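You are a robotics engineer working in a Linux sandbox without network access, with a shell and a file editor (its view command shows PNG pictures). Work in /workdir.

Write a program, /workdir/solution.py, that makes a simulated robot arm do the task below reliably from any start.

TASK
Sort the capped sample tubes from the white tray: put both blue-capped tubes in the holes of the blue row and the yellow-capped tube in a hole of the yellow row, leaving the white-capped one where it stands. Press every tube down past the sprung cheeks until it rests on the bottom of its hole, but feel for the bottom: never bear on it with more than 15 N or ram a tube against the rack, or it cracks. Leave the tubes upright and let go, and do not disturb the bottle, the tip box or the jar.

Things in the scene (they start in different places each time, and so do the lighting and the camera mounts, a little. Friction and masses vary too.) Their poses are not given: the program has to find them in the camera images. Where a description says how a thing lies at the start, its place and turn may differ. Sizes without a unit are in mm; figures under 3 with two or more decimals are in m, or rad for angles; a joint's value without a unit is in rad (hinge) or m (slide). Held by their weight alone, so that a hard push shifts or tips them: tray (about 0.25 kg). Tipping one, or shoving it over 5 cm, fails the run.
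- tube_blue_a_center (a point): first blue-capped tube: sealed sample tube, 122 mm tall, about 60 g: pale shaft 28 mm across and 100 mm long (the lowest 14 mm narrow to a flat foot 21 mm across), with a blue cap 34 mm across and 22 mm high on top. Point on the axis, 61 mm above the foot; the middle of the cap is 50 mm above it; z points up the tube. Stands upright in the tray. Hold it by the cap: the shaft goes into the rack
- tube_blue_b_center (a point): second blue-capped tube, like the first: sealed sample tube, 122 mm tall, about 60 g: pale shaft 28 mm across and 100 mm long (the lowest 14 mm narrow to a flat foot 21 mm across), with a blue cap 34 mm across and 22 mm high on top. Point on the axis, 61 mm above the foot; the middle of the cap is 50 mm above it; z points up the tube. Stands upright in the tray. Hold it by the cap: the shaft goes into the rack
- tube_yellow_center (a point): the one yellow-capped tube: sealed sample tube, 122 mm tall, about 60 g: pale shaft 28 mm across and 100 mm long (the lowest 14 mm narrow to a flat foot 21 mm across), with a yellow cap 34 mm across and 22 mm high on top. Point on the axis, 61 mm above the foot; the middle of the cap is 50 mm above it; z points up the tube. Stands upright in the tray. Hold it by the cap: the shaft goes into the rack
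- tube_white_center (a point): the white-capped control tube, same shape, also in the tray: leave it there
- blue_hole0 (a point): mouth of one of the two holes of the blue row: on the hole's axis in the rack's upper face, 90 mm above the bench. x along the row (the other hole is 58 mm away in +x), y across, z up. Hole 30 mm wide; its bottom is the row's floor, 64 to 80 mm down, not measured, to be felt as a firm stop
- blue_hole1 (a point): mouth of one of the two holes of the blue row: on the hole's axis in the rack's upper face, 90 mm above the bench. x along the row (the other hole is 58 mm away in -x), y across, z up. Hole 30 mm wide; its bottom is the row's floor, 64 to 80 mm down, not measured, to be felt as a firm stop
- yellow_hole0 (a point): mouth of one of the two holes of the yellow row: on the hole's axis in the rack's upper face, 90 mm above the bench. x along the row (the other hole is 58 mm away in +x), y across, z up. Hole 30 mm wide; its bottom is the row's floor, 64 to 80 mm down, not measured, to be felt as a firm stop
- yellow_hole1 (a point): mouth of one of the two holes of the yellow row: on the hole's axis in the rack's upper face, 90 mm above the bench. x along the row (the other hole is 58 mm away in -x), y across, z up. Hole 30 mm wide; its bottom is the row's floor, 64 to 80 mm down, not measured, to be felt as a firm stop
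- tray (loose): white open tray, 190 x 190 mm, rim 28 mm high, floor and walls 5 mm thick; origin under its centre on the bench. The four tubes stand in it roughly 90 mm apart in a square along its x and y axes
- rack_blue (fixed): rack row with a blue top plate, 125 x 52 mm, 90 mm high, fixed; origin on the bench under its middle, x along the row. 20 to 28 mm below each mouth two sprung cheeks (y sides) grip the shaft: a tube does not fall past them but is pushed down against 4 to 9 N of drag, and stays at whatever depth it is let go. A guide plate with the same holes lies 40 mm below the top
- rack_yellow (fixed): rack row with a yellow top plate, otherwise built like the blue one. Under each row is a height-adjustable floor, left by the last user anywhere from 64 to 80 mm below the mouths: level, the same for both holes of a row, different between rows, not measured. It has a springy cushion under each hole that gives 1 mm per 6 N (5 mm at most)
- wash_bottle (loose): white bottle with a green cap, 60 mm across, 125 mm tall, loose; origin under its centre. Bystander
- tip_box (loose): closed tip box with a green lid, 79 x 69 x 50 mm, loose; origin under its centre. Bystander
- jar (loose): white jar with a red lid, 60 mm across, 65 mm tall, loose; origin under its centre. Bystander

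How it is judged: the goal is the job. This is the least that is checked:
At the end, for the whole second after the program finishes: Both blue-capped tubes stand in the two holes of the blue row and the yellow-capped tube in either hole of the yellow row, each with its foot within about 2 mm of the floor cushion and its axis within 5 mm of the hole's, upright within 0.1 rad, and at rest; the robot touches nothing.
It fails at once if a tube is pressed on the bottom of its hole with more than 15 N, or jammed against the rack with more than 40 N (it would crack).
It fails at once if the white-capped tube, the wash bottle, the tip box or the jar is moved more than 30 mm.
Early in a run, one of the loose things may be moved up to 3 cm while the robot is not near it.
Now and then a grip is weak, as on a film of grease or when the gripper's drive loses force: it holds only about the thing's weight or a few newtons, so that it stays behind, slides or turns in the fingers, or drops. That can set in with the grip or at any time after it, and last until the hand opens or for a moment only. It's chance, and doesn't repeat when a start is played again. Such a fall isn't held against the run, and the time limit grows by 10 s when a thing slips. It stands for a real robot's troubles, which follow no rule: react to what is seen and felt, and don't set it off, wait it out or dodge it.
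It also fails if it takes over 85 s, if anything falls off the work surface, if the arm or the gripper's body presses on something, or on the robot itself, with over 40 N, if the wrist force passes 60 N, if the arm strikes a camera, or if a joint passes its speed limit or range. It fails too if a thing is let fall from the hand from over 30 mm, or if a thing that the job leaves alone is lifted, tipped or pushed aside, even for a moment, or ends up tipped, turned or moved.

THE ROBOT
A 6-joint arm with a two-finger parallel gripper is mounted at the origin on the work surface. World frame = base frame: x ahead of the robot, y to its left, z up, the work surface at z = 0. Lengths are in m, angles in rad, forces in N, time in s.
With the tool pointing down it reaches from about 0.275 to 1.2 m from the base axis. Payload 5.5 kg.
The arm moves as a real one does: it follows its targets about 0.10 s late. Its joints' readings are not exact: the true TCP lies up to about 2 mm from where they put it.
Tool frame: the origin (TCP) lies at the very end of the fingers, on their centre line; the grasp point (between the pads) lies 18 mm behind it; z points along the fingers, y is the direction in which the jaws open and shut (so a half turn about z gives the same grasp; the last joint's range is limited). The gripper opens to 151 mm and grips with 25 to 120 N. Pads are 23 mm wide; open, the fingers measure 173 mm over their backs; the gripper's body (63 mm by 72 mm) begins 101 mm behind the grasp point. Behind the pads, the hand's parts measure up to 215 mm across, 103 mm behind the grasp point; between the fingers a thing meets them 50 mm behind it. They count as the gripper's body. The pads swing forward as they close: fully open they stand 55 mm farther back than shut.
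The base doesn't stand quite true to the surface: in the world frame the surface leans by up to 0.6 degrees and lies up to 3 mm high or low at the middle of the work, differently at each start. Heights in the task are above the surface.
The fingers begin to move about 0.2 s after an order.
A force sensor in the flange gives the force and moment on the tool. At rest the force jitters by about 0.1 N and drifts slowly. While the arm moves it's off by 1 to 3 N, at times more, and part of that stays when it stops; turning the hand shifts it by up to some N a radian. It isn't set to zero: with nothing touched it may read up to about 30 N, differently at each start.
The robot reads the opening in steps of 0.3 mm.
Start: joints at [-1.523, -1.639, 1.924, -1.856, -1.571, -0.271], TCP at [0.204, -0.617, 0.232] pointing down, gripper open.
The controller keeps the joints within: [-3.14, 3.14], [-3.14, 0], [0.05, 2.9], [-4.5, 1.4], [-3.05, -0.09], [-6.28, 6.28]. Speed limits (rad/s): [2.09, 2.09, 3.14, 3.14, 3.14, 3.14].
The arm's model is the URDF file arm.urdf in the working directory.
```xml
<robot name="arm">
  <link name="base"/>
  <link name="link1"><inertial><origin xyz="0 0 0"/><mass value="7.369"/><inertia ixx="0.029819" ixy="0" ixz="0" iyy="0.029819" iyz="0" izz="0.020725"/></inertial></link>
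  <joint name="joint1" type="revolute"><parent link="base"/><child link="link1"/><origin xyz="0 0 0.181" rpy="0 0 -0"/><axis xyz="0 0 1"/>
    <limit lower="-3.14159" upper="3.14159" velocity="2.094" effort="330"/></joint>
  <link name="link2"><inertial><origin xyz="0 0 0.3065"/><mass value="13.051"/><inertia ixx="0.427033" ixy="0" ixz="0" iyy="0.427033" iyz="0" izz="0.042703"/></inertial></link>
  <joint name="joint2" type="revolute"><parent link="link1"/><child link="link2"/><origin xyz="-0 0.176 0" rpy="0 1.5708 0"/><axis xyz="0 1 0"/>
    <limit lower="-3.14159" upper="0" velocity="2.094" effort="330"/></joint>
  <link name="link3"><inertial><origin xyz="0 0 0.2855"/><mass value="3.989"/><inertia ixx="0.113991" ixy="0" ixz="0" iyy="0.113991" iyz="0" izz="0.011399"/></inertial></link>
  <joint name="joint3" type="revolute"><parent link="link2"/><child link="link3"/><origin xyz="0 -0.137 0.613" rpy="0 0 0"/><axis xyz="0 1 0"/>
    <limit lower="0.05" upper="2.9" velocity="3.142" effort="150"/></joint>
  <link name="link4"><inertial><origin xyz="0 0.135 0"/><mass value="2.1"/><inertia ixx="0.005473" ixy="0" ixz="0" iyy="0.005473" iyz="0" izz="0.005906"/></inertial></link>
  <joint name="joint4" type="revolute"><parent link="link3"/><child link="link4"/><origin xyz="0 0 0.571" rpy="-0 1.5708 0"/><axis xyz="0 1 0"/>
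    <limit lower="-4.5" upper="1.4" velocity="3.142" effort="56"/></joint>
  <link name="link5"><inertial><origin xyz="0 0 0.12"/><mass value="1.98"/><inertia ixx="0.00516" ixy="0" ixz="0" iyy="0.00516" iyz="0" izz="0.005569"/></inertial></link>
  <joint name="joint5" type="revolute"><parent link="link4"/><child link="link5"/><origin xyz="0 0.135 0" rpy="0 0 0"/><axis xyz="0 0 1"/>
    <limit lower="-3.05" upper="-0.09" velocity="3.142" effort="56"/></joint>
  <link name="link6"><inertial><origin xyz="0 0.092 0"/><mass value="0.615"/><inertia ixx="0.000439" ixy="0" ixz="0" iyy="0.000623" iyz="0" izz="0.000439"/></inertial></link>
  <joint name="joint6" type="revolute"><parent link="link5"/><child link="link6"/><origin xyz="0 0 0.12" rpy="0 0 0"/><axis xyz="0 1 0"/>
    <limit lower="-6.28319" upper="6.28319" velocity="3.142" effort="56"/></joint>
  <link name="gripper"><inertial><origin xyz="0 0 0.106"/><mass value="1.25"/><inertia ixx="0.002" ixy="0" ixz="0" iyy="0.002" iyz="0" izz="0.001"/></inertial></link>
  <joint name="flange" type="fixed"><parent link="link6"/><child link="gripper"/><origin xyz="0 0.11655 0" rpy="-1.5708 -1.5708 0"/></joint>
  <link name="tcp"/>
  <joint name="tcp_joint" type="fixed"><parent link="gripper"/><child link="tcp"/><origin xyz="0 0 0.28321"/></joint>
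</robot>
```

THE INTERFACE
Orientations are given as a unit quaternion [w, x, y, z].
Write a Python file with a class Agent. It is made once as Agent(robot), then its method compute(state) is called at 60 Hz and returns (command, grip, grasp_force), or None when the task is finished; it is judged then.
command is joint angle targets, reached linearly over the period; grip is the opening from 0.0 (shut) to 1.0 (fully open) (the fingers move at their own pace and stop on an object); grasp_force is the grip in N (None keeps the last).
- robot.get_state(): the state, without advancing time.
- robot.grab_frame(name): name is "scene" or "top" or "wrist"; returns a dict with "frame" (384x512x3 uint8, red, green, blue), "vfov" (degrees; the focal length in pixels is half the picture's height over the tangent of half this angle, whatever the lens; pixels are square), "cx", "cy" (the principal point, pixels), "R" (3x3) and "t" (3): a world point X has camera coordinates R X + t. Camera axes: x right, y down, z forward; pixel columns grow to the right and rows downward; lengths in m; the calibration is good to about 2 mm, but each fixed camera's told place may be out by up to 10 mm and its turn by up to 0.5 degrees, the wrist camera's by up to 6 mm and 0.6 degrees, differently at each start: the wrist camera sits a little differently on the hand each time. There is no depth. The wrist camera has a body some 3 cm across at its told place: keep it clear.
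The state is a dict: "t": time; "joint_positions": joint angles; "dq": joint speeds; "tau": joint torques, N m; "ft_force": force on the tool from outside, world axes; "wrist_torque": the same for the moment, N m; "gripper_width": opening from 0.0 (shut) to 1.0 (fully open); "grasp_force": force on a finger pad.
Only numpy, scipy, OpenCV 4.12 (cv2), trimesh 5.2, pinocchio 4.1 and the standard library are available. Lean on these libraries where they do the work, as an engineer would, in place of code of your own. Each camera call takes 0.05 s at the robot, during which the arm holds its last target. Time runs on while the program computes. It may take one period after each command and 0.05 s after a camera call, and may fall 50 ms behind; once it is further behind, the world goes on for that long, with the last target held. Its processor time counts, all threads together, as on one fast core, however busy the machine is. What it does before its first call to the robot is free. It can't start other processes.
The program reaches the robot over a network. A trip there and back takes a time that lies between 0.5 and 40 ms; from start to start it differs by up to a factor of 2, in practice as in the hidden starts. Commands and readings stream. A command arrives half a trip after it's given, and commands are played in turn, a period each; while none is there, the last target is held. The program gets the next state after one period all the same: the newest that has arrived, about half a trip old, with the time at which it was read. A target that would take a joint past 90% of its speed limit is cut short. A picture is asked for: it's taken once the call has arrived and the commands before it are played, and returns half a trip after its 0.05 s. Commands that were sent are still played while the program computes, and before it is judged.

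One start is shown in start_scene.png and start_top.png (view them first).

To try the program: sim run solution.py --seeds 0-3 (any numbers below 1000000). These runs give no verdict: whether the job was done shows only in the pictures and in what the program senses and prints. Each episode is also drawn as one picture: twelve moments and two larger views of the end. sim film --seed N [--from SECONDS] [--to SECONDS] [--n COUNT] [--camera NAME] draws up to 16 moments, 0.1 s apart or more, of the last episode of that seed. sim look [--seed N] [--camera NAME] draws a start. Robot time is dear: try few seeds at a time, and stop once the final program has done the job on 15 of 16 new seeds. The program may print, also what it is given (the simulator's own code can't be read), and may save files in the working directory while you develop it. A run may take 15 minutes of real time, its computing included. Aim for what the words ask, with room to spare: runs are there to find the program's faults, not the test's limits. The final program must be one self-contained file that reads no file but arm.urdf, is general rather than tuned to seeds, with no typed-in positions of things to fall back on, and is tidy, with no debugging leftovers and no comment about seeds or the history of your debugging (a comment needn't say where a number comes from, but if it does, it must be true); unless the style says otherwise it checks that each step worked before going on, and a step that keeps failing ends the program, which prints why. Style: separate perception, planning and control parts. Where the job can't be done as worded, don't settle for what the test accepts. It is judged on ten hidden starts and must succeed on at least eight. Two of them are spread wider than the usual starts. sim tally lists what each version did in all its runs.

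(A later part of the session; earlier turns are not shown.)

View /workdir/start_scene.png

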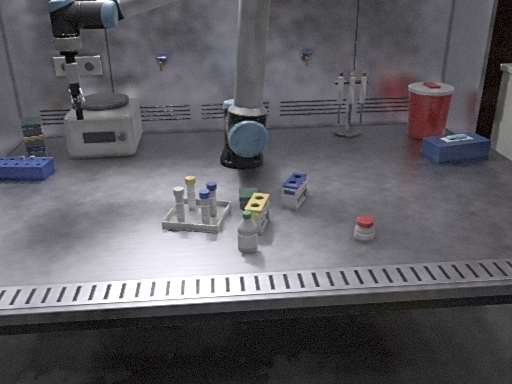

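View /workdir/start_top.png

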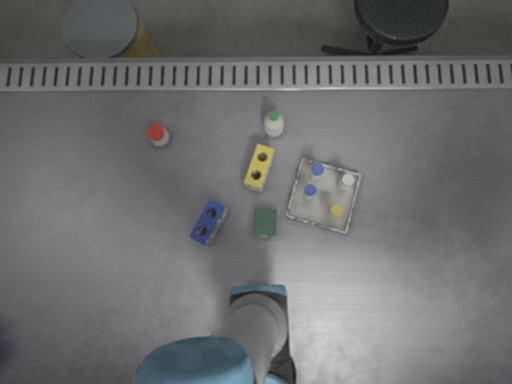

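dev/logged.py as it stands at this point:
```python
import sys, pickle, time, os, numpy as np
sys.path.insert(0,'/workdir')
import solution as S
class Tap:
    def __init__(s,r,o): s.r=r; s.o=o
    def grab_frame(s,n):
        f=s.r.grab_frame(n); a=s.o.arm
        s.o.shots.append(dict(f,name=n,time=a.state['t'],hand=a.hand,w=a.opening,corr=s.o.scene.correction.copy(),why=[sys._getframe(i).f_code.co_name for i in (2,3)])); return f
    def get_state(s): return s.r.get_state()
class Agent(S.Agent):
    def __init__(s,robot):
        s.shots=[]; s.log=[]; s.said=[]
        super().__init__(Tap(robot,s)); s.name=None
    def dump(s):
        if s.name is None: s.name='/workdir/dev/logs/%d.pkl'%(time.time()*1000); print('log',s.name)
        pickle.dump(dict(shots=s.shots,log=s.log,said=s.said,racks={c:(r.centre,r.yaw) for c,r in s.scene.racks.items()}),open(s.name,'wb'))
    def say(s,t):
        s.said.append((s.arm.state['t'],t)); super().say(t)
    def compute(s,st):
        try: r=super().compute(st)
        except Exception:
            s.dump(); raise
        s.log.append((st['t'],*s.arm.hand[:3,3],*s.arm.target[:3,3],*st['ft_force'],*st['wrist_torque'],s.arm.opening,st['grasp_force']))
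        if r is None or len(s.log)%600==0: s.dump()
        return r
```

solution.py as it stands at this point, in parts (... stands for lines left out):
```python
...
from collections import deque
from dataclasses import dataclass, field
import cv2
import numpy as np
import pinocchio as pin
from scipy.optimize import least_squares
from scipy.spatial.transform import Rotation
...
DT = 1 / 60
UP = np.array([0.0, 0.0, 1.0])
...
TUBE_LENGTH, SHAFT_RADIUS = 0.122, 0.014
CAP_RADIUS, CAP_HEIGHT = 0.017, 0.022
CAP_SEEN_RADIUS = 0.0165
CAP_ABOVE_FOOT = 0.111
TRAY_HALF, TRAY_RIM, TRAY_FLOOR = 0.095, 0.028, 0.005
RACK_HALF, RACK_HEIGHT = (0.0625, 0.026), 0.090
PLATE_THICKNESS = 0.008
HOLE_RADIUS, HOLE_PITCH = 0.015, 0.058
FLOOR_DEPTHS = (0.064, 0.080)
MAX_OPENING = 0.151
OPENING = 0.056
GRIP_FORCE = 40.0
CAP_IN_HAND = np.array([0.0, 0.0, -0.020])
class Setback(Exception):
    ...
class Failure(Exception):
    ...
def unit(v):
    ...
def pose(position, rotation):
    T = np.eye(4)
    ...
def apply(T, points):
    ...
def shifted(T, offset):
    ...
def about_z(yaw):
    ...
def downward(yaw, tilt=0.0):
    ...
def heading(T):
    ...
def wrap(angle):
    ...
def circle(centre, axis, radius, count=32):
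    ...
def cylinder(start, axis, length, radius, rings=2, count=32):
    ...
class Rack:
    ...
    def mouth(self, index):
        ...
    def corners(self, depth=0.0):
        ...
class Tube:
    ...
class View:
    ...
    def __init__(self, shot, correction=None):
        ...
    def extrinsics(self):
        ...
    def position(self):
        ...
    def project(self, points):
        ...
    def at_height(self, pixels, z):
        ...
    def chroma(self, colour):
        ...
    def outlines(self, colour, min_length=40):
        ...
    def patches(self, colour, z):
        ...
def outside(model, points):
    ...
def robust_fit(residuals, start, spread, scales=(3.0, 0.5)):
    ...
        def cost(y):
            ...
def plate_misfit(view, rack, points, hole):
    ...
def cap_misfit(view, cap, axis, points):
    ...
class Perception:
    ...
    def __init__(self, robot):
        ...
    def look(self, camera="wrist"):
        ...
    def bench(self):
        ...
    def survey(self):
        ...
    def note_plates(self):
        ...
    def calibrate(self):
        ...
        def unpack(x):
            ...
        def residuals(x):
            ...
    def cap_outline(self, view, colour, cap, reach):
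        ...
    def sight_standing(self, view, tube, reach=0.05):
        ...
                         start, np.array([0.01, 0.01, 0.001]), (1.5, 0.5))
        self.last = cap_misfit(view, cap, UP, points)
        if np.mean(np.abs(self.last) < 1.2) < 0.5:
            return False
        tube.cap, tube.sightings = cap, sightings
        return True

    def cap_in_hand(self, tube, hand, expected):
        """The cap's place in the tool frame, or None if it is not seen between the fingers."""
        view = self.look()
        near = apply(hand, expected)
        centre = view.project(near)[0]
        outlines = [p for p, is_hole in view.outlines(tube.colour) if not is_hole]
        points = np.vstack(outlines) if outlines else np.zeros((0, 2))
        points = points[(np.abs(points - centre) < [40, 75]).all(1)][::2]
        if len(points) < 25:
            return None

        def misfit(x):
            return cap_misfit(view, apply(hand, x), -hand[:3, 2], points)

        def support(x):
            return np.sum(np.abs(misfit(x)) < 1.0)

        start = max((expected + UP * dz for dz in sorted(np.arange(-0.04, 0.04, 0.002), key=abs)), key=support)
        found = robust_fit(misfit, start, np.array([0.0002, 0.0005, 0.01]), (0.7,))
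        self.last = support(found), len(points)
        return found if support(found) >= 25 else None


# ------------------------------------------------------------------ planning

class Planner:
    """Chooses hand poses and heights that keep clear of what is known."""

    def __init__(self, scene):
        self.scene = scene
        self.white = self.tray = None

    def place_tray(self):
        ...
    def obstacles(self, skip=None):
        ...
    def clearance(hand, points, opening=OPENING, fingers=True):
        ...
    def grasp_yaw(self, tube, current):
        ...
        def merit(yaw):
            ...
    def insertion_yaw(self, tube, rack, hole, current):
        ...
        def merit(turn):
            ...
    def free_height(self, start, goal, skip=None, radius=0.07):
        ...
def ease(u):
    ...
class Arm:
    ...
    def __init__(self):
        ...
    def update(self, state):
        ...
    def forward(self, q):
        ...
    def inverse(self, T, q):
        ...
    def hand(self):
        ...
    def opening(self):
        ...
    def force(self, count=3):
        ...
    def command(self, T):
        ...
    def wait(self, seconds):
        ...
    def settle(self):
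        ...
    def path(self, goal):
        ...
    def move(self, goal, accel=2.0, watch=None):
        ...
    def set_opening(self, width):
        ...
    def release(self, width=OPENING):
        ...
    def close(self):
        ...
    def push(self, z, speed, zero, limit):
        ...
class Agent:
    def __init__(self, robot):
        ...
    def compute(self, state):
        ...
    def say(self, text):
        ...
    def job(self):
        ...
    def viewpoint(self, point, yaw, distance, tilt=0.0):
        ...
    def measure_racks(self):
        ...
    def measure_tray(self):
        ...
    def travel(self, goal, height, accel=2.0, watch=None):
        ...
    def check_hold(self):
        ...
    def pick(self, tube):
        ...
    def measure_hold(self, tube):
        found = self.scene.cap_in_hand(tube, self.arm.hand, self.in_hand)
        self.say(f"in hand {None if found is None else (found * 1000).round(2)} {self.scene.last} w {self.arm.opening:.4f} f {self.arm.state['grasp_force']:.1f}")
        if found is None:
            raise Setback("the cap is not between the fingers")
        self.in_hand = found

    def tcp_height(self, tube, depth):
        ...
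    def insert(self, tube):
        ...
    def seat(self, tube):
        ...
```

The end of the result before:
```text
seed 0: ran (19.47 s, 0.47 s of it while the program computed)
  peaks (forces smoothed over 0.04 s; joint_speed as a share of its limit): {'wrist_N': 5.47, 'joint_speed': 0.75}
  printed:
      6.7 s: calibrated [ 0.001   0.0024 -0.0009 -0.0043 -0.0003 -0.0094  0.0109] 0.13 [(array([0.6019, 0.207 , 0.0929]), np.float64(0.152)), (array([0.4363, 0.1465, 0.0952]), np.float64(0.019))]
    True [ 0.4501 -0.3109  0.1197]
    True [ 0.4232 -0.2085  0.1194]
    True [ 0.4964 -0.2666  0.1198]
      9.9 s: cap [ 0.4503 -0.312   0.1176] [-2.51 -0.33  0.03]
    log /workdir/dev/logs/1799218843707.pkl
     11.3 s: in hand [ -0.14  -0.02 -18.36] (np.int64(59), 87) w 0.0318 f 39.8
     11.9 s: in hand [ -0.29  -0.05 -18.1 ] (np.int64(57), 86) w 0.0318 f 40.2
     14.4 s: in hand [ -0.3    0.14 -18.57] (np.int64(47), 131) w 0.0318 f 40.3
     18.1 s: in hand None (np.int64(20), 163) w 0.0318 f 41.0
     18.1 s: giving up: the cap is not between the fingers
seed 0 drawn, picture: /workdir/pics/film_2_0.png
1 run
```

```bash
cd /workdir; cat > dev/show.py <<'E'
import sys,glob,pickle,cv2,numpy as np
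def load(k):
    fs=sorted(glob.glob('/workdir/dev/logs/*.pkl')); f=fs[int(k)] if len(k)<5 else [x for x in fs if k in x][0]
    return pickle.load(open(f,'rb'))
def sheet(ims,n):
    ims=ims+[ims[0]*0]*(-len(ims)%n); return np.vstack([np.hstack(ims[i:i+n]) for i in range(0,len(ims),n)])
def lab(im,t): im=im.copy(); cv2.putText(im,t,(3,14),0,.45,(0,255,255),1); return im
def plot(D,t0,t1,W=1500,H=450):
    L=np.array(D['log']); L=L[(L[:,0]>=t0)&(L[:,0]<=t1)]; im=np.full((H,W,3),255,np.uint8)
    X=(L[:,0]-t0)/(t1-t0)*W; Y=lambda v:H*.72-v*H/28
    for v in range(-6,21,2): cv2.line(im,(0,int(Y(v))),(W,int(Y(v))),(220,220,220)); cv2.putText(im,str(v),(0,int(Y(v))),0,.4,(0,0,0))
    for t in np.arange(np.ceil(t0),t1): x=int((t-t0)/(t1-t0)*W); cv2.line(im,(x,0),(x,H),(220,220,220)); cv2.putText(im,str(t),(x,H-3),0,.4,(0,0,0))
    F=L[:,7:10]-L[:5,7:10].mean(0)
    for v,c in [(F[:,0],(0,0,255)),(F[:,1],(0,160,0)),(F[:,2],(255,0,0)),((L[0,3]-L[:,3])*200,(0,0,0)),((L[:,1]-L[0,1])*1000,(160,160,255)),((L[:,2]-L[0,2])*1000,(130,230,130))]:
        cv2.polylines(im,[np.c_[X,Y(v)].astype(np.int32)],False,c,1,cv2.LINE_AA)
    return im
if __name__=='__main__':
    D=load(sys.argv[1]); mode=sys.argv[2]; a=[float(x) for x in sys.argv[3:]]
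    if mode=='plot': im=np.vstack([plot(D,a[i],a[i+1]) for i in range(0,len(a),2)])
    else:
        S=[s for s in D['shots'] if not a or a[0]<=s['time']<=a[1]]
        if mode=='all': im=sheet([lab(s['frame'][...,::-1],'%.1f %s'%(s['time'],s['why'][0])) for s in S],3)
        else: im=sheet([lab(cv2.resize(s['frame'][120:300,180:330,::-1],None,fx=2.6,fy=2.6,interpolation=cv2.INTER_CUBIC),'%.1f'%s['time']) for s in S if s['why'][0]=='cap_in_hand'],4)
    cv2.imwrite('/workdir/m.png' if mode!='plot' else '/workdir/p.png',im)
E
python dev/show.py -1 hand; python dev/show.py -1 plot 14.4 18.1
```

View /workdir/m.png

View /workdir/p.png

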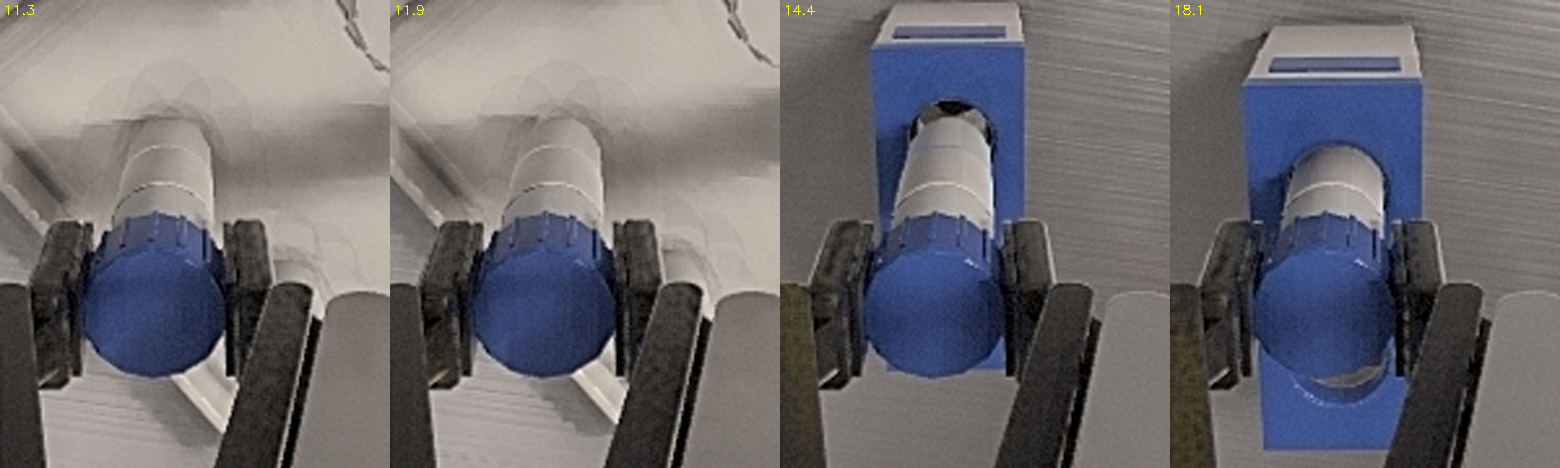

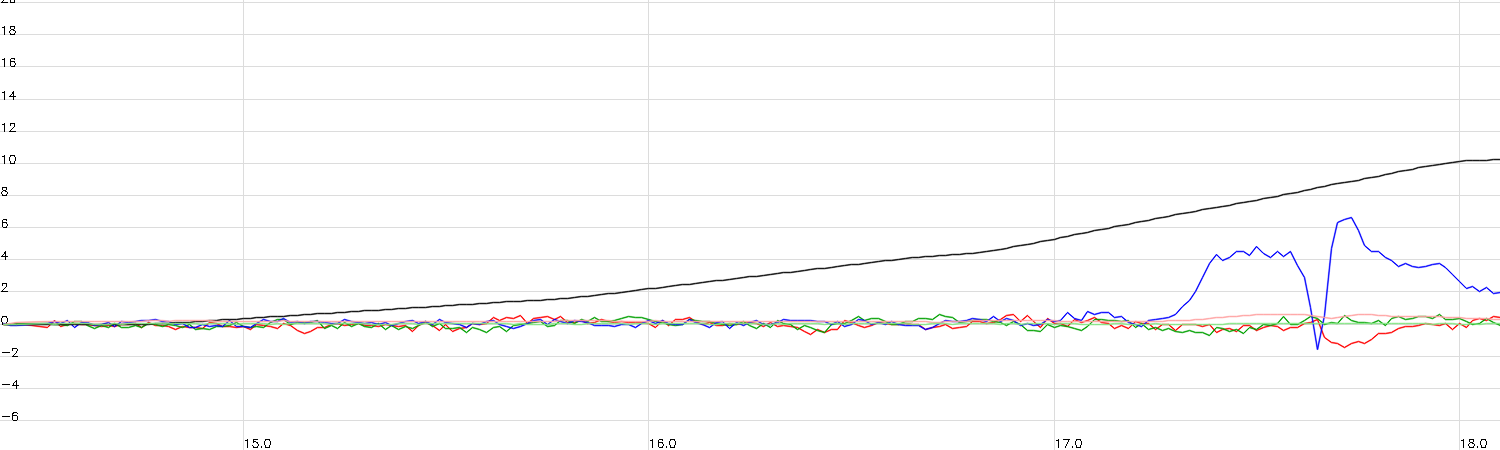

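```bash
cd /workdir; python - <<'E'
s=open('solution.py').read()
a=s.index("    def cap_in_hand(");b=s.index("# ------------------------------------------------------------------ planning")
s=s[:a]+'''    def cap_in_hand(self, tube, hand, expected):
        """The cap's place in the tool frame, or None if it is not seen between the fingers.

        It is told by the cap's lower rim, which shows against the pale shaft whatever lies behind.
        """
        view = self.look()
        strength, mask = view.chroma(tube.colour)
        turn = np.linspace(-0.6, 0.6, 13)
        rim = expected + np.c_[CAP_SEEN_RADIUS * np.cos(turn), CAP_SEEN_RADIUS * np.sin(turn), np.full(13, CAP_HEIGHT / 2)]
        slides = np.arange(-0.042, 0.034, 0.00025)
        pixels = view.project(apply(hand, (rim + slides[:, None, None] * UP).reshape(-1, 3)))
        u, v = pixels.astype(np.float32).reshape(len(slides), -1, 2).transpose(2, 0, 1)

        def along(image, rows):
            return cv2.remap(image, u.copy(), v + rows, cv2.INTER_LINEAR).mean(1)

        mask = mask.astype(np.float32)
        is_rim = (along(mask, 4) > 0.6) & (along(mask, 20) > 0.6) & (along(mask, -4) < 0.3)
        if not is_rim.any():
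            return None
        step = np.where(is_rim, np.maximum(along(strength, 1) - along(strength, -1), 0), 0)
        weight = np.where(np.abs(slides - slides[step.argmax()]) < 0.003, step ** 2, 0) + 1e-12
        self.last = step.max()
        return expected + UP * np.average(slides, weights=weight)


'''+s[b:]
open('solution.py','w').write(s)
E
cat > dev/replay_hand.py <<'E'
import sys; sys.path[:0]=['/workdir','/workdir/dev']
import solution as S, numpy as np
from show import load
D=load(sys.argv[1])
class R:
    def grab_frame(s,n): return s.f
r=R(); P=S.Perception(r)
for f in D['shots']:
    if f['why'][0]=='cap_in_hand':
        r.f=f; P.correction=f['corr']; print(f['time'],[P.cap_in_hand(S.Tube(c,None),f['hand'],S.CAP_IN_HAND) for c in('blue','yellow')])
E
python dev/replay_hand.py -1; sim run dev/logged.py --seeds 0-2
```

```text
11.2833 [array([ 0.        ,  0.        , -0.02221123]), None]
11.8667 [array([ 0.       ,  0.       , -0.0221658]), None]
14.4417 [array([ 0.        ,  0.        , -0.02195176]), None]
18.1167 [array([ 0.        ,  0.        , -0.02150595]), None]
seed 0: ran (54.17 s, 0.6 s of it while the program computed)
  peaks (forces smoothed over 0.04 s; joint_speed as a share of its limit): {'wrist_N': 6.72, 'joint_speed': 0.77}
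  printed:
      6.7 s: calibrated [ 0.001   0.0024 -0.0009 -0.0043 -0.0003 -0.0094  0.0109] 0.13 [(array([0.6019, 0.207 , 0.0929]), np.float64(0.152)), (array([0.4363, 0.1465, 0.0952]), np.float64(0.019))]
    True [ 0.4501 -0.311   0.1197]
    True [ 0.4232 -0.2085  0.1194]
    True [ 0.4964 -0.2665  0.1198]
     10.0 s: cap [ 0.4503 -0.312   0.1176] [-3.04 -0.36  0.05]
    log /workdir/dev/logs/1799218956937.pkl
     11.4 s: in hand [  0.     0.   -22.21] 11.762041091918945 w 0.0318 f 39.8
     12.0 s: in hand [  0.     0.   -22.13] 11.77656364440918 w 0.0318 f 40.2
     14.6 s: in hand [  0.     0.   -21.85] 14.435980796813965 w 0.0318 f 40.3
     18.1 s: in hand [  0.     0.   -21.57] 15.25126838684082 w 0.0318 f 40.9
     23.0 s: floor True drag 2.4 now [0.7 0.5 1.9] depth 0.0754
     23.0 s: in hand [  0.     0.   -21.48] 18.311767578125 w 0.0318 f 41.0
     25.2 s: cap [ 0.4232 -0.2083  0.1178] [-3.22 -0.49  0.34]
     26.6 s: in hand [  0.     0.   -21.03] 11.009807586669922 w 0.0318 f 39.8
     27.1 s: in hand [  0.     0.   -21.28] 11.073105812072754 w 0.0326 f 23.3
     29.7 s: in hand [  0.    0.  -21.5] 16.929170608520508 w 0.0326 f 23.3
     33.3 s: in hand [  0.     0.   -23.23] 17.34917449951172 w 0.0320 f 41.4
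     38.6 s: floor True drag 2.9 now [ 0.6 -0.3  2.9] depth 0.0768
     38.6 s: in hand [  0.     0.   -20.58] 18.329641342163086 w 0.0320 f 41.4
     40.7 s: cap [ 0.4964 -0.2666  0.1192] [-1.18 -0.45  0.54]
     42.1 s: in hand [  0.     0.   -20.47] 14.684027671813965 w 0.0318 f 39.9
     42.7 s: in hand [  0.    0.  -20.4] 15.082401275634766 w 0.0318 f 40.3
     45.1 s: in hand [  0.     0.   -20.34] 11.330957412719727 w 0.0318 f 40.3
     48.7 s: in hand [  0.     0.   -20.29] 11.06797981262207 w 0.0318 f 40.7
     52.8 s: floor True drag 2.6 now [ 0.1 -0.5  2. ] depth 0.0714
     52.8 s: in hand None 11.06797981262207 w 0.0318 f 40.6
     52.8 s: giving up: the cap is not between the fingers
seed 1: ran (40.13 s, 0.66 s of it while the program computed)
  peaks (forces smoothed over 0.04 s; joint_speed as a share of its limit): {'wrist_N': 6.88, 'joint_speed': 0.79}
  printed:
      5.9 s: calibrated [-0.0038  0.0032  0.0004  0.0012 -0.0008 -0.0078  0.0013] 0.26 [(array([0.6392, 0.078 , 0.0887]), np.float64(2.942)), (array([0.4707, 0.1366, 0.0915]), np.float64(0.228))]
    True [ 0.5637 -0.0965  0.1157]
    True [ 0.6098 -0.1412  0.1158]
    True [ 0.6384 -0.0516  0.1163]
      8.7 s: cap [ 0.5635 -0.0967  0.1147] [-1.23 -0.27  0.06]
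     10.1 s: in hand [  0.     0.   -21.65] 17.469589233398438 w 0.0318 f 40.0
     10.7 s: in hand [  0.     0.   -21.54] 17.48664665222168 w 0.0318 f 40.2
    log /workdir/dev/logs/1799218959908.pkl
     12.8 s: in hand [  0.     0.   -21.26] 21.836475372314453 w 0.0318 f 40.3
     16.5 s: in hand [  0.     0.   -20.81] 21.74770736694336 w 0.0318 f 40.7
     20.5 s: floor True drag 2.9 now [ 0.6 -0.5  1.6] depth 0.0708
     20.5 s: in hand [  0.     0.   -20.65] 24.618328094482422 w 0.0318 f 40.6
     22.5 s: cap [ 0.6098 -0.1419  0.1141] [-1.99 -0.25  0.12]
     23.9 s: in hand [  0.     0.   -20.49] 12.518387794494629 w 0.0318 f 40.0
     24.5 s: in hand [  0.     0.   -20.49] 12.820981979370117 w 0.0318 f 40.2
     26.8 s: in hand [  0.     0.   -20.27] 21.895618438720703 w 0.0318 f 40.2
     30.9 s: in hand [  0.     0.   -20.28] 21.469219207763672 w 0.0318 f 40.7
     34.9 s: floor True drag 2.9 now [ 0.6 -0.8  1.5] depth 0.0708
     34.9 s: in hand [  0.     0.   -20.26] 23.610843658447266 w 0.0318 f 40.6
     36.5 s: cap [ 0.6384 -0.0515  0.1157] [-0.4   0.04  0.54]
     37.9 s: in hand [  0.     0.   -18.82] 22.99878692626953 w 0.0318 f 40.0
     38.5 s: in hand [ 0.    0.   -8.63] 22.301803588867188 w 0.0338 f 2.3
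     38.8 s: giving up: the cap has left the fingers
seed 2: ran (52.44 s, 0.66 s of it while the program computed)
  peaks (forces smoothed over 0.04 s; joint_speed as a share of its limit): {'wrist_N': 8.48, 'joint_speed': 0.73}
  printed:
      6.4 s: calibrated [0.0012 0.0047 0.001  0.0012 0.0023 0.0029 0.0015] 0.13 [(array([0.422 , 0.2571, 0.0899]), np.float64(0.317)), (array([0.473 , 0.0551, 0.0904]), np.float64(2.872))]
    True [ 0.6123 -0.2579  0.1157]
    True [ 0.5595 -0.2153  0.1154]
    True [ 0.5787 -0.3169  0.1158]
      9.5 s: cap [ 0.6125 -0.2583  0.1141] [-3.05 -0.49 -0.09]
     10.9 s: in hand [  0.     0.   -21.61] 7.779759407043457 w 0.0318 f 39.9
    log /workdir/dev/logs/1799218958328.pkl
     11.4 s: in hand [  0.     0.   -21.45] 8.039361000061035 w 0.0318 f 40.2
     14.2 s: in hand [  0.     0.   -21.52] 5.412240982055664 w 0.0318 f 40.3
     17.8 s: in hand [  0.     0.   -18.77] 6.115840911865234 w 0.0318 f 41.1
     21.2 s: floor True drag 3.7 now [-0.1  0.1  2.2] depth 0.0685
     21.2 s: in hand [  0.     0.   -20.66] 7.594518661499023 w 0.0318 f 41.0
     23.6 s: cap [ 0.5596 -0.2154  0.1137] [-2.47 -0.84 -0.02]
     25.0 s: in hand [  0.     0.   -19.19] 6.84563684463501 w 0.0318 f 39.9
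     25.6 s: in hand [  0.     0.   -19.83] 6.616905689239502 w 0.0328 f 18.1
     28.3 s: in hand [  0.     0.   -20.13] 7.318927764892578 w 0.0328 f 18.1
     32.1 s: in hand [  0.     0.   -21.68] 6.839141845703125 w 0.0320 f 40.6
     35.8 s: floor True drag 3.0 now [0.9 0.2 1.7] depth 0.0688
     35.8 s: in hand [  0.     0.   -21.94] 8.265888214111328 w 0.0320 f 40.5
     38.2 s: cap [ 0.5785 -0.3171  0.1145] [-1.16 -0.35  0.32]
     39.5 s: in hand [  0.     0.   -18.63] 19.704038619995117 w 0.0318 f 40.1
     40.1 s: in hand [  0.     0.   -18.51] 20.37903594970703 w 0.0318 f 40.3
     42.5 s: in hand [  0.     0.   -18.66] 18.25008201599121 w 0.0318 f 40.3
     46.6 s: in hand [  0.     0.   -17.88] 16.74542236328125 w 0.0318 f 41.1
     51.1 s: floor True drag 3.1 now [ 0.3 -0.   2. ] depth 0.0732
     51.1 s: in hand None 16.74542236328125 w 0.0318 f 40.9
     51.1 s: giving up: the cap is not between the fingers
seed 0 drawn, picture: /workdir/pics/film_5_0.png
seed 1 drawn, picture: /workdir/pics/film_5_1.png
seed 2 drawn, picture: /workdir/pics/film_5_2.png
3 run
```

```bash
cd /workdir; python dev/show.py 8956937 hand; python dev/show.py 8956937 plot 14.6 24 29.7 39 45.1 53; python - <<'E'
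import sys; sys.path.insert(0,'dev')
from show import *
for k,t0,t1 in [('8956937',26.2,33.5),('8959908',37.5,39),('8958328',24.6,32.5)]:
    L=np.array(load(k)['log']); L=L[(L[:,0]>t0)&(L[:,0]<t1)]; last=-9
    print(k)
    for r in L:
        if abs(r[-1]-last)>1.5: print('  %.2f z %.4f w %.4f f %.1f Fz %.1f'%(r[0],r[3],r[-2],r[-1],r[9]-L[0,9])); last=r[-1]
E
```

View /workdir/m.png

View /workdir/p.png

```text
8956937
  26.21 z 0.0978 w 0.0560 f 0.0 Fz 0.0
  26.44 z 0.0978 w 0.0328 f 25.8 Fz 16.7
  26.46 z 0.0980 w 0.0318 f 40.3 Fz 3.1
  26.75 z 0.0981 w 0.0320 f 32.6 Fz -0.8
  26.77 z 0.0981 w 0.0323 f 28.2 Fz -1.4
  26.78 z 0.0983 w 0.0326 f 25.3 Fz -1.3
  26.83 z 0.0994 w 0.0326 f 23.6 Fz -1.5
  32.62 z 0.1516 w 0.0320 f 42.1 Fz 3.7
8959908
  37.52 z 0.0956 w 0.0560 f 0.0 Fz 0.0
  37.75 z 0.0957 w 0.0328 f 25.1 Fz 15.4
  37.77 z 0.0959 w 0.0318 f 40.2 Fz 2.7
  37.98 z 0.0959 w 0.0326 f 20.9 Fz -0.3
  38.00 z 0.0958 w 0.0331 f 13.0 Fz -0.7
  38.02 z 0.0958 w 0.0336 f 7.0 Fz -0.6
  38.03 z 0.0957 w 0.0336 f 4.5 Fz -0.7
  38.10 z 0.0961 w 0.0338 f 3.0 Fz -1.1
  38.81 z 0.1254 w 0.0315 f 0.0 Fz -2.7
8958328
  24.62 z 0.0937 w 0.0560 f 0.0 Fz 0.0
  24.87 z 0.0937 w 0.0328 f 25.8 Fz 16.1
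  24.88 z 0.0939 w 0.0318 f 40.3 Fz 3.1
  25.14 z 0.0939 w 0.0323 f 28.8 Fz 0.0
  25.16 z 0.0939 w 0.0326 f 23.8 Fz -0.7
  25.18 z 0.0939 w 0.0328 f 20.1 Fz -1.0
  25.23 z 0.0944 w 0.0328 f 18.4 Fz -1.4
  31.21 z 0.1502 w 0.0320 f 44.2 Fz -0.4
  31.23 z 0.1497 w 0.0320 f 40.3 Fz 3.7
```

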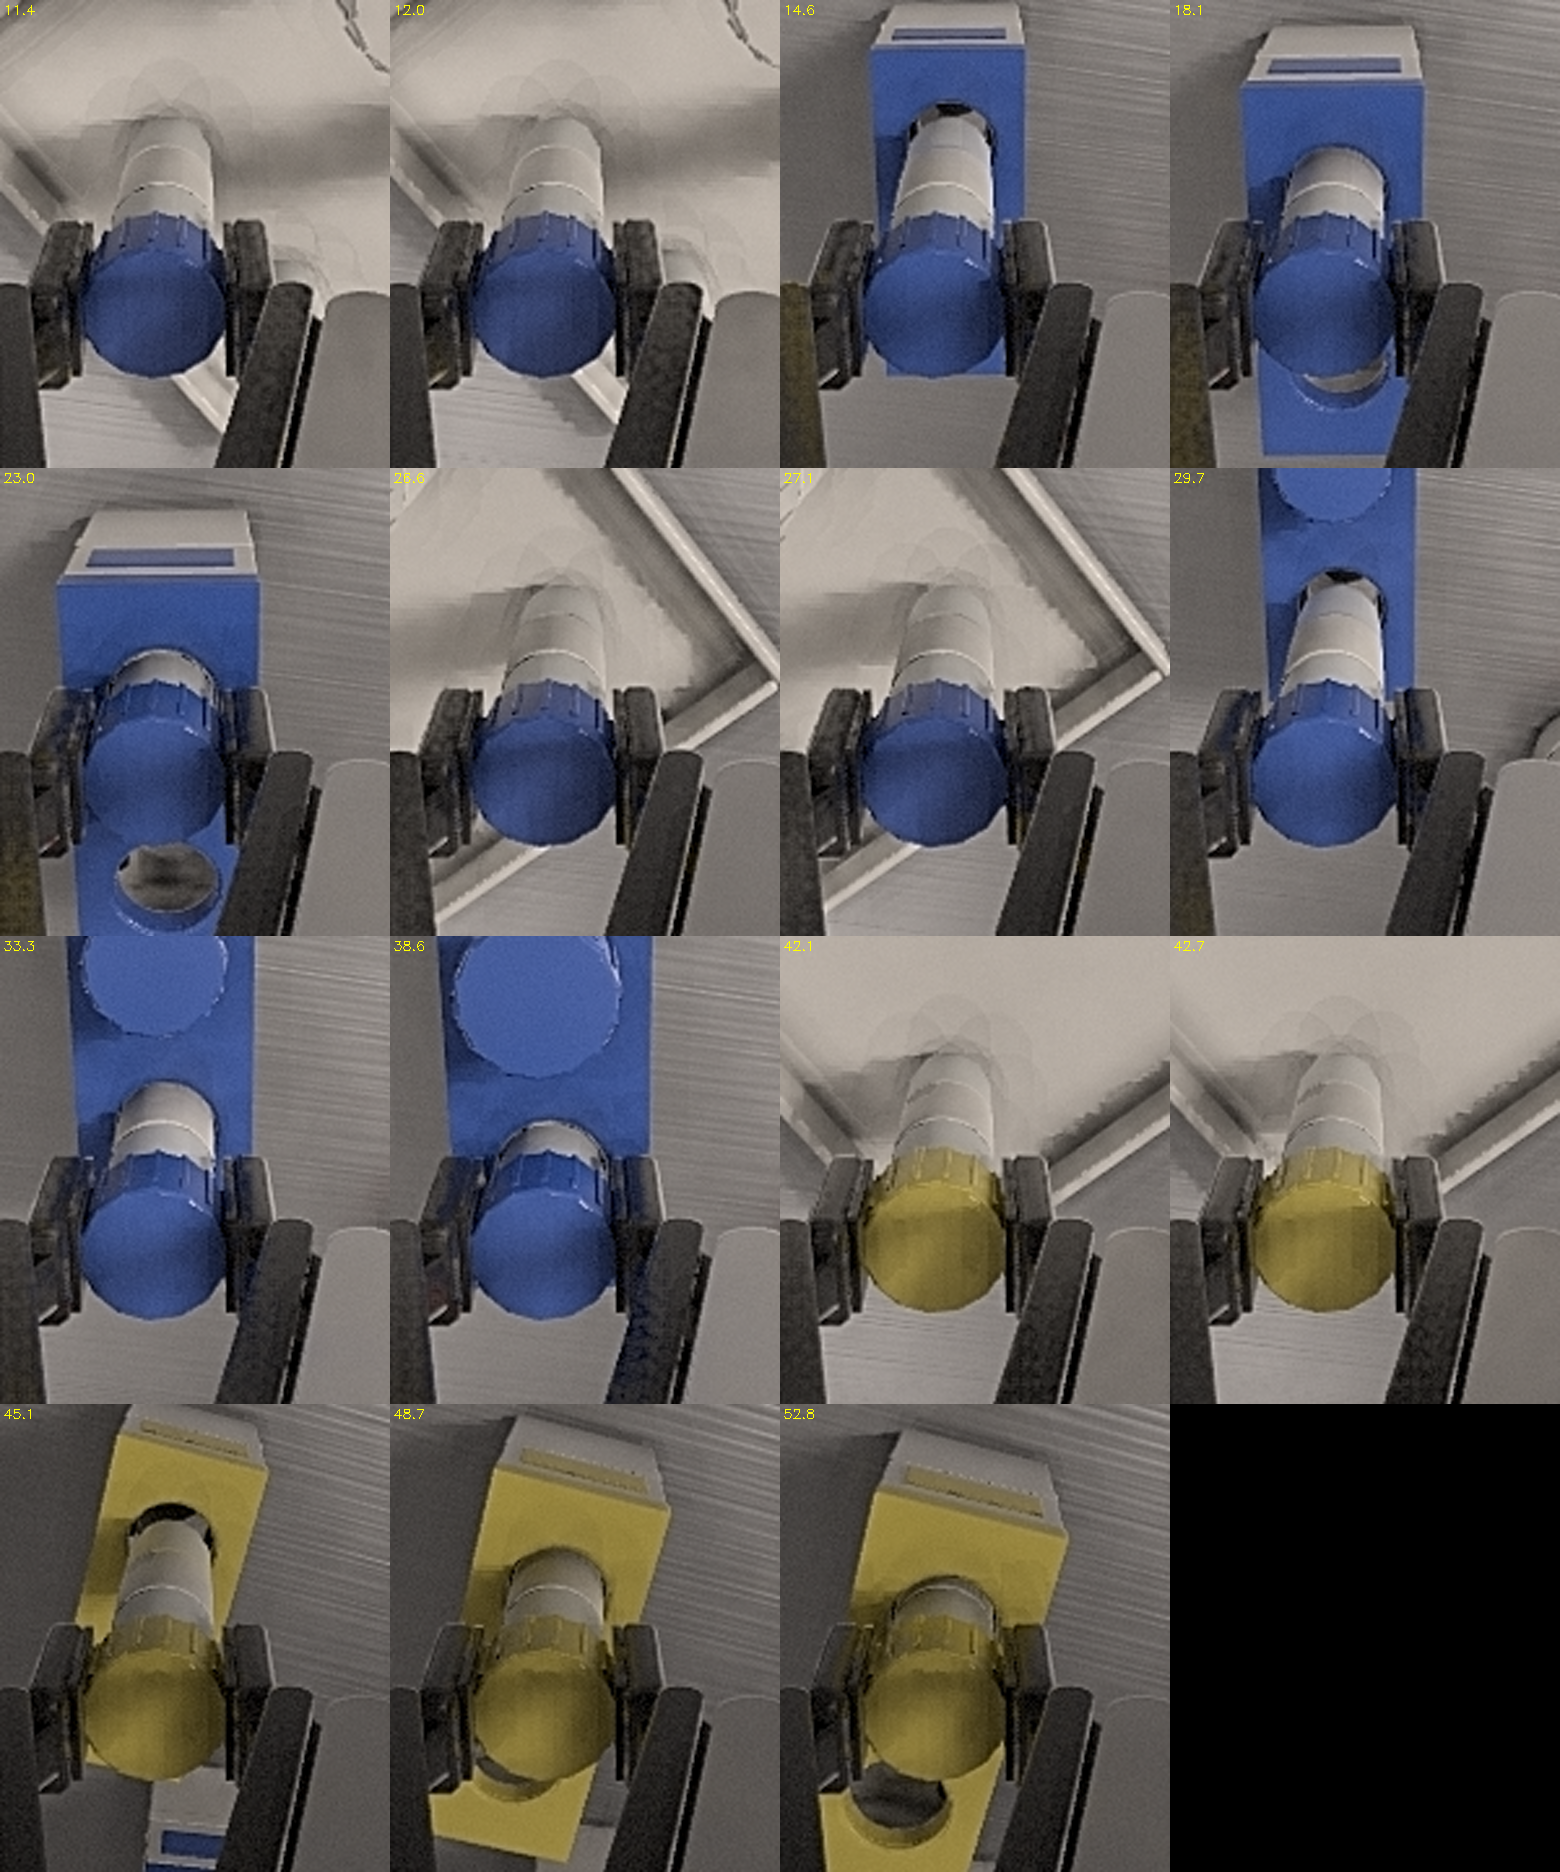

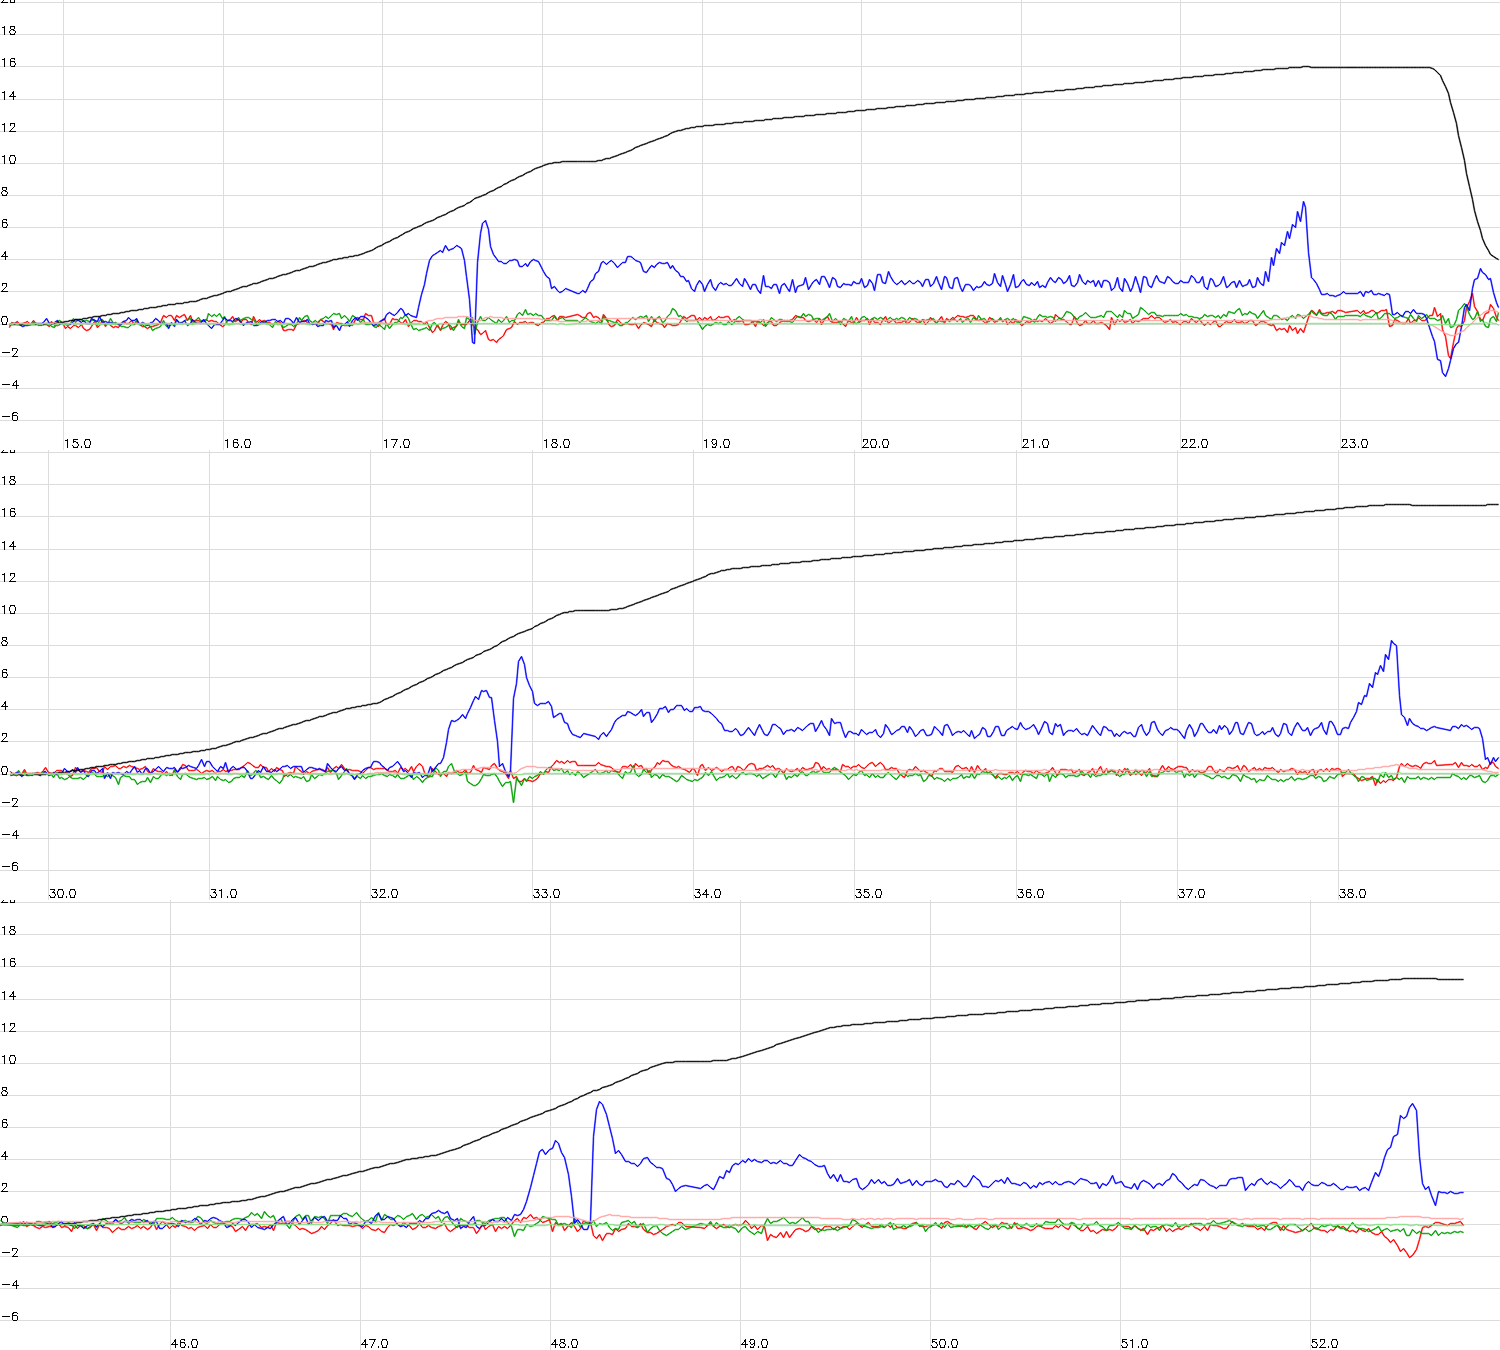

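```bash
cd /workdir; cat > dev/prof.py <<'E'
import sys; sys.path[:0]=['/workdir','/workdir/dev']
import solution as S, numpy as np, cv2
from scipy.ndimage import gaussian_filter1d as G
from show import load
rows=np.arange(140,260,.25); out=[];out2=[]
for k in ['8956937','8959908','8958328']:
    D=load(k); n=0
    for f in D['shots']:
        if f['why'][0]=='sight_standing' or 'pick' in f['why'] and f['why'][0]!='cap_in_hand': n+=1; out+= [np.zeros((4,len(rows)))]; out2+=[out[-1]]
        if f['why'][0]!='cap_in_hand': continue
        v=S.View(f,f['corr']); col='blue' if n<3 else 'yellow'
        a,b=v.project(S.apply(f['hand'],np.array([[.014,0,.09],[.014,0,-.05]])))
        du=np.arange(-8,9.); u=(a[0]+(rows-a[1])*(b[0]-a[0])/(b[1]-a[1]))[:,None]+du; vv=rows[:,None]+du**2/42
        rm=lambda I:cv2.remap(I,u.astype('f4'),vv.astype('f4'),cv2.INTER_CUBIC).mean(1)
        P=rm(np.log(v.image.mean(2)+10)); P=P-G(P,8)
        sat=rm(v.chroma(col)[0]/(v.image.max(2)+40))
        out.append(np.tile(128+127*np.tanh(P/.06),(16,1))); out2.append(np.tile(sat*600,(16,1)))
        d=sat[8:]-sat[:-8]; m=(rows[4:-4]>180)&(rows[4:-4]<240); i=np.argmax(d*m); w=np.maximum(d[i-10:i+11],0)**2
        print(k,f['time'],round(np.average(rows[4:-4][i-10:i+11],weights=w),2),round(d[i],3),sat[i+4-16].round(2),sat[i+4+16].round(2))
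im=np.clip(np.hstack([np.vstack(out),np.vstack(out2)]),0,255).astype('u1'); cv2.imwrite('m.png',cv2.resize(im,None,fx=1.6,fy=1.4))
E
python dev/prof.py
```

View /workdir/m.png

```text
8956937 11.4083 201.83 0.104 -0.0 0.23
8956937 12.0083 201.81 0.105 -0.0 0.23
8956937 14.5833 201.88 0.145 -0.0 0.3
8956937 18.1417 201.77 0.166 0.02 0.33
8956937 23.0333 201.69 0.2 0.06 0.41
8956937 26.575 201.45 0.098 -0.0 0.21
8956937 27.15 201.59 0.101 -0.0 0.22
8956937 29.6917 201.55 0.184 0.02 0.36
8956937 33.3167 202.8 0.208 0.05 0.41
8956937 38.6083 202.64 0.214 0.07 0.45
8956937 42.1167 200.74 0.094 0.02 0.24
8956937 42.6917 200.69 0.098 0.02 0.25
8956937 45.1167 200.71 0.095 0.02 0.24
8956937 48.7083 200.69 0.095 0.09 0.3
8956937 52.8083 200.77 0.101 0.16 0.39
8959908 10.1 200.43 0.14 -0.01 0.3
8959908 10.675 200.4 0.143 -0.01 0.31
8959908 12.7667 200.37 0.178 0.01 0.38
8959908 16.4667 200.29 0.192 0.04 0.41
8959908 20.475 200.3 0.205 0.06 0.45
8959908 23.9 200.05 0.107 -0.01 0.24
8959908 24.4833 199.95 0.108 -0.01 0.24
8959908 26.825 199.92 0.169 0.0 0.35
8959908 30.8833 199.88 0.174 0.03 0.37
8959908 34.8833 199.86 0.184 0.05 0.4
8959908 37.8833 199.15 0.127 0.03 0.34
8959908 38.4667 193.26 0.125 0.03 0.33
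8958328 10.875 202.39 0.084 0.01 0.2
8958328 11.45 202.33 0.088 0.0 0.2
8958328 14.1583 202.4 0.089 0.01 0.21
8958328 17.7917 202.09 0.127 0.06 0.27
8958328 21.1917 202.16 0.158 0.06 0.34
8958328 25.0 213.94 0.083 0.19 0.35
8958328 25.575 202.32 0.073 0.0 0.18
8958328 28.3 202.15 0.14 0.05 0.33
8958328 32.0583 203.17 0.159 0.09 0.36
8958328 35.7667 203.34 0.172 0.08 0.4
8958328 39.55 201.23 0.131 0.01 0.32
8958328 40.1333 201.18 0.135 0.01 0.32
8958328 42.5167 201.26 0.131 0.05 0.34
8958328 46.625 201.12 0.123 0.13 0.39
8958328 51.0833 201.22 0.109 0.19 0.44
```

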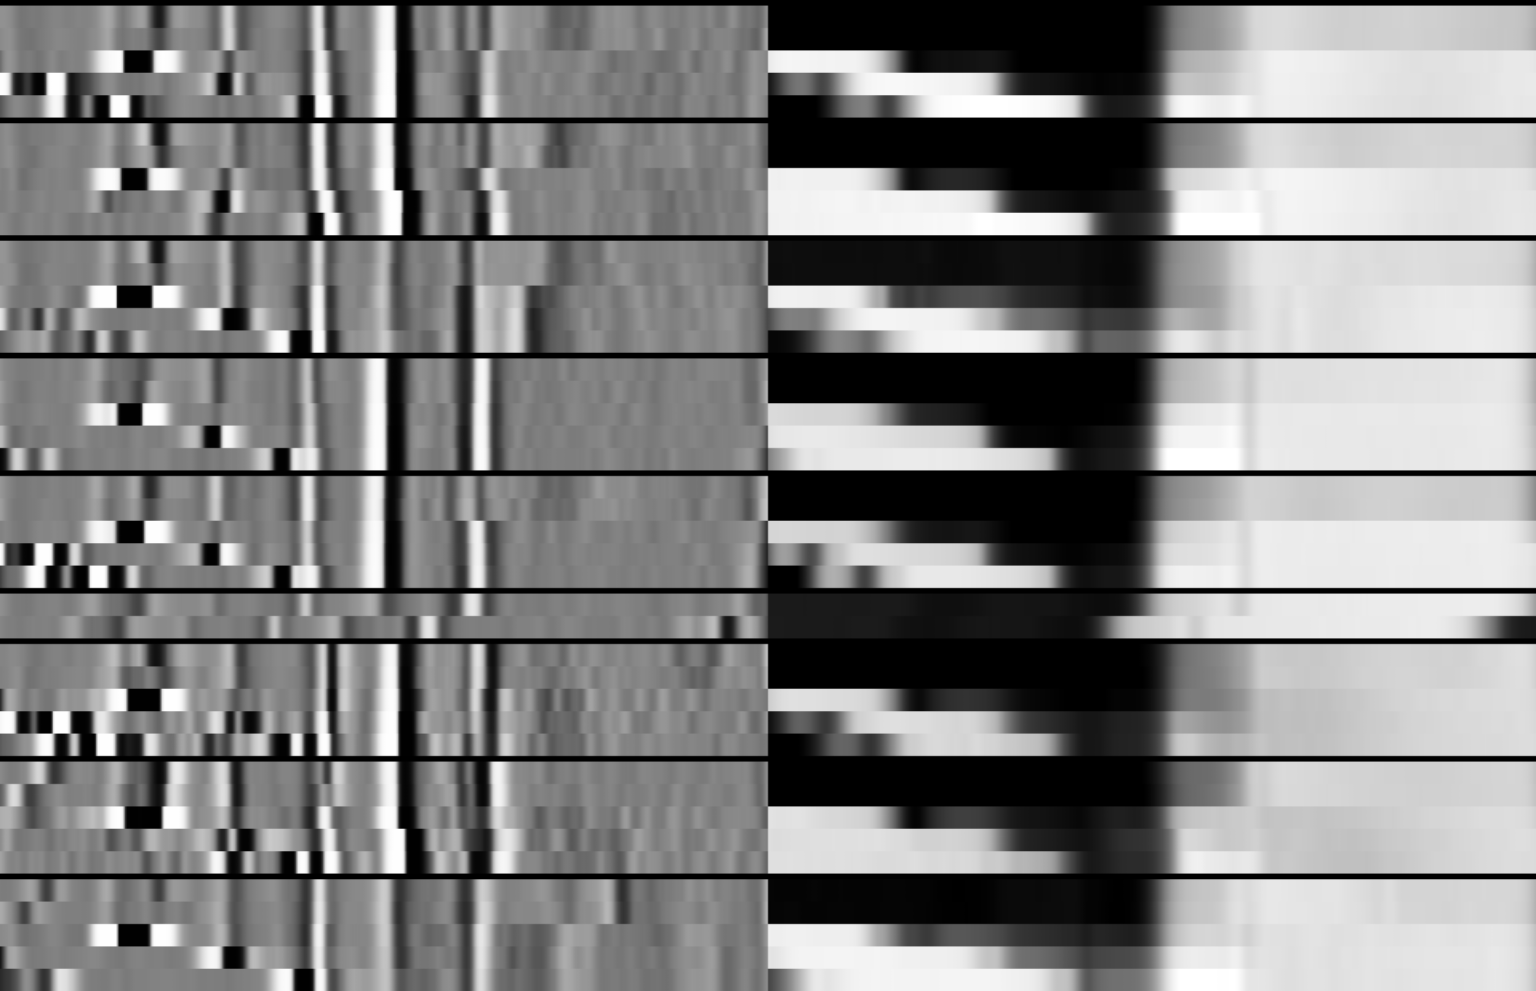

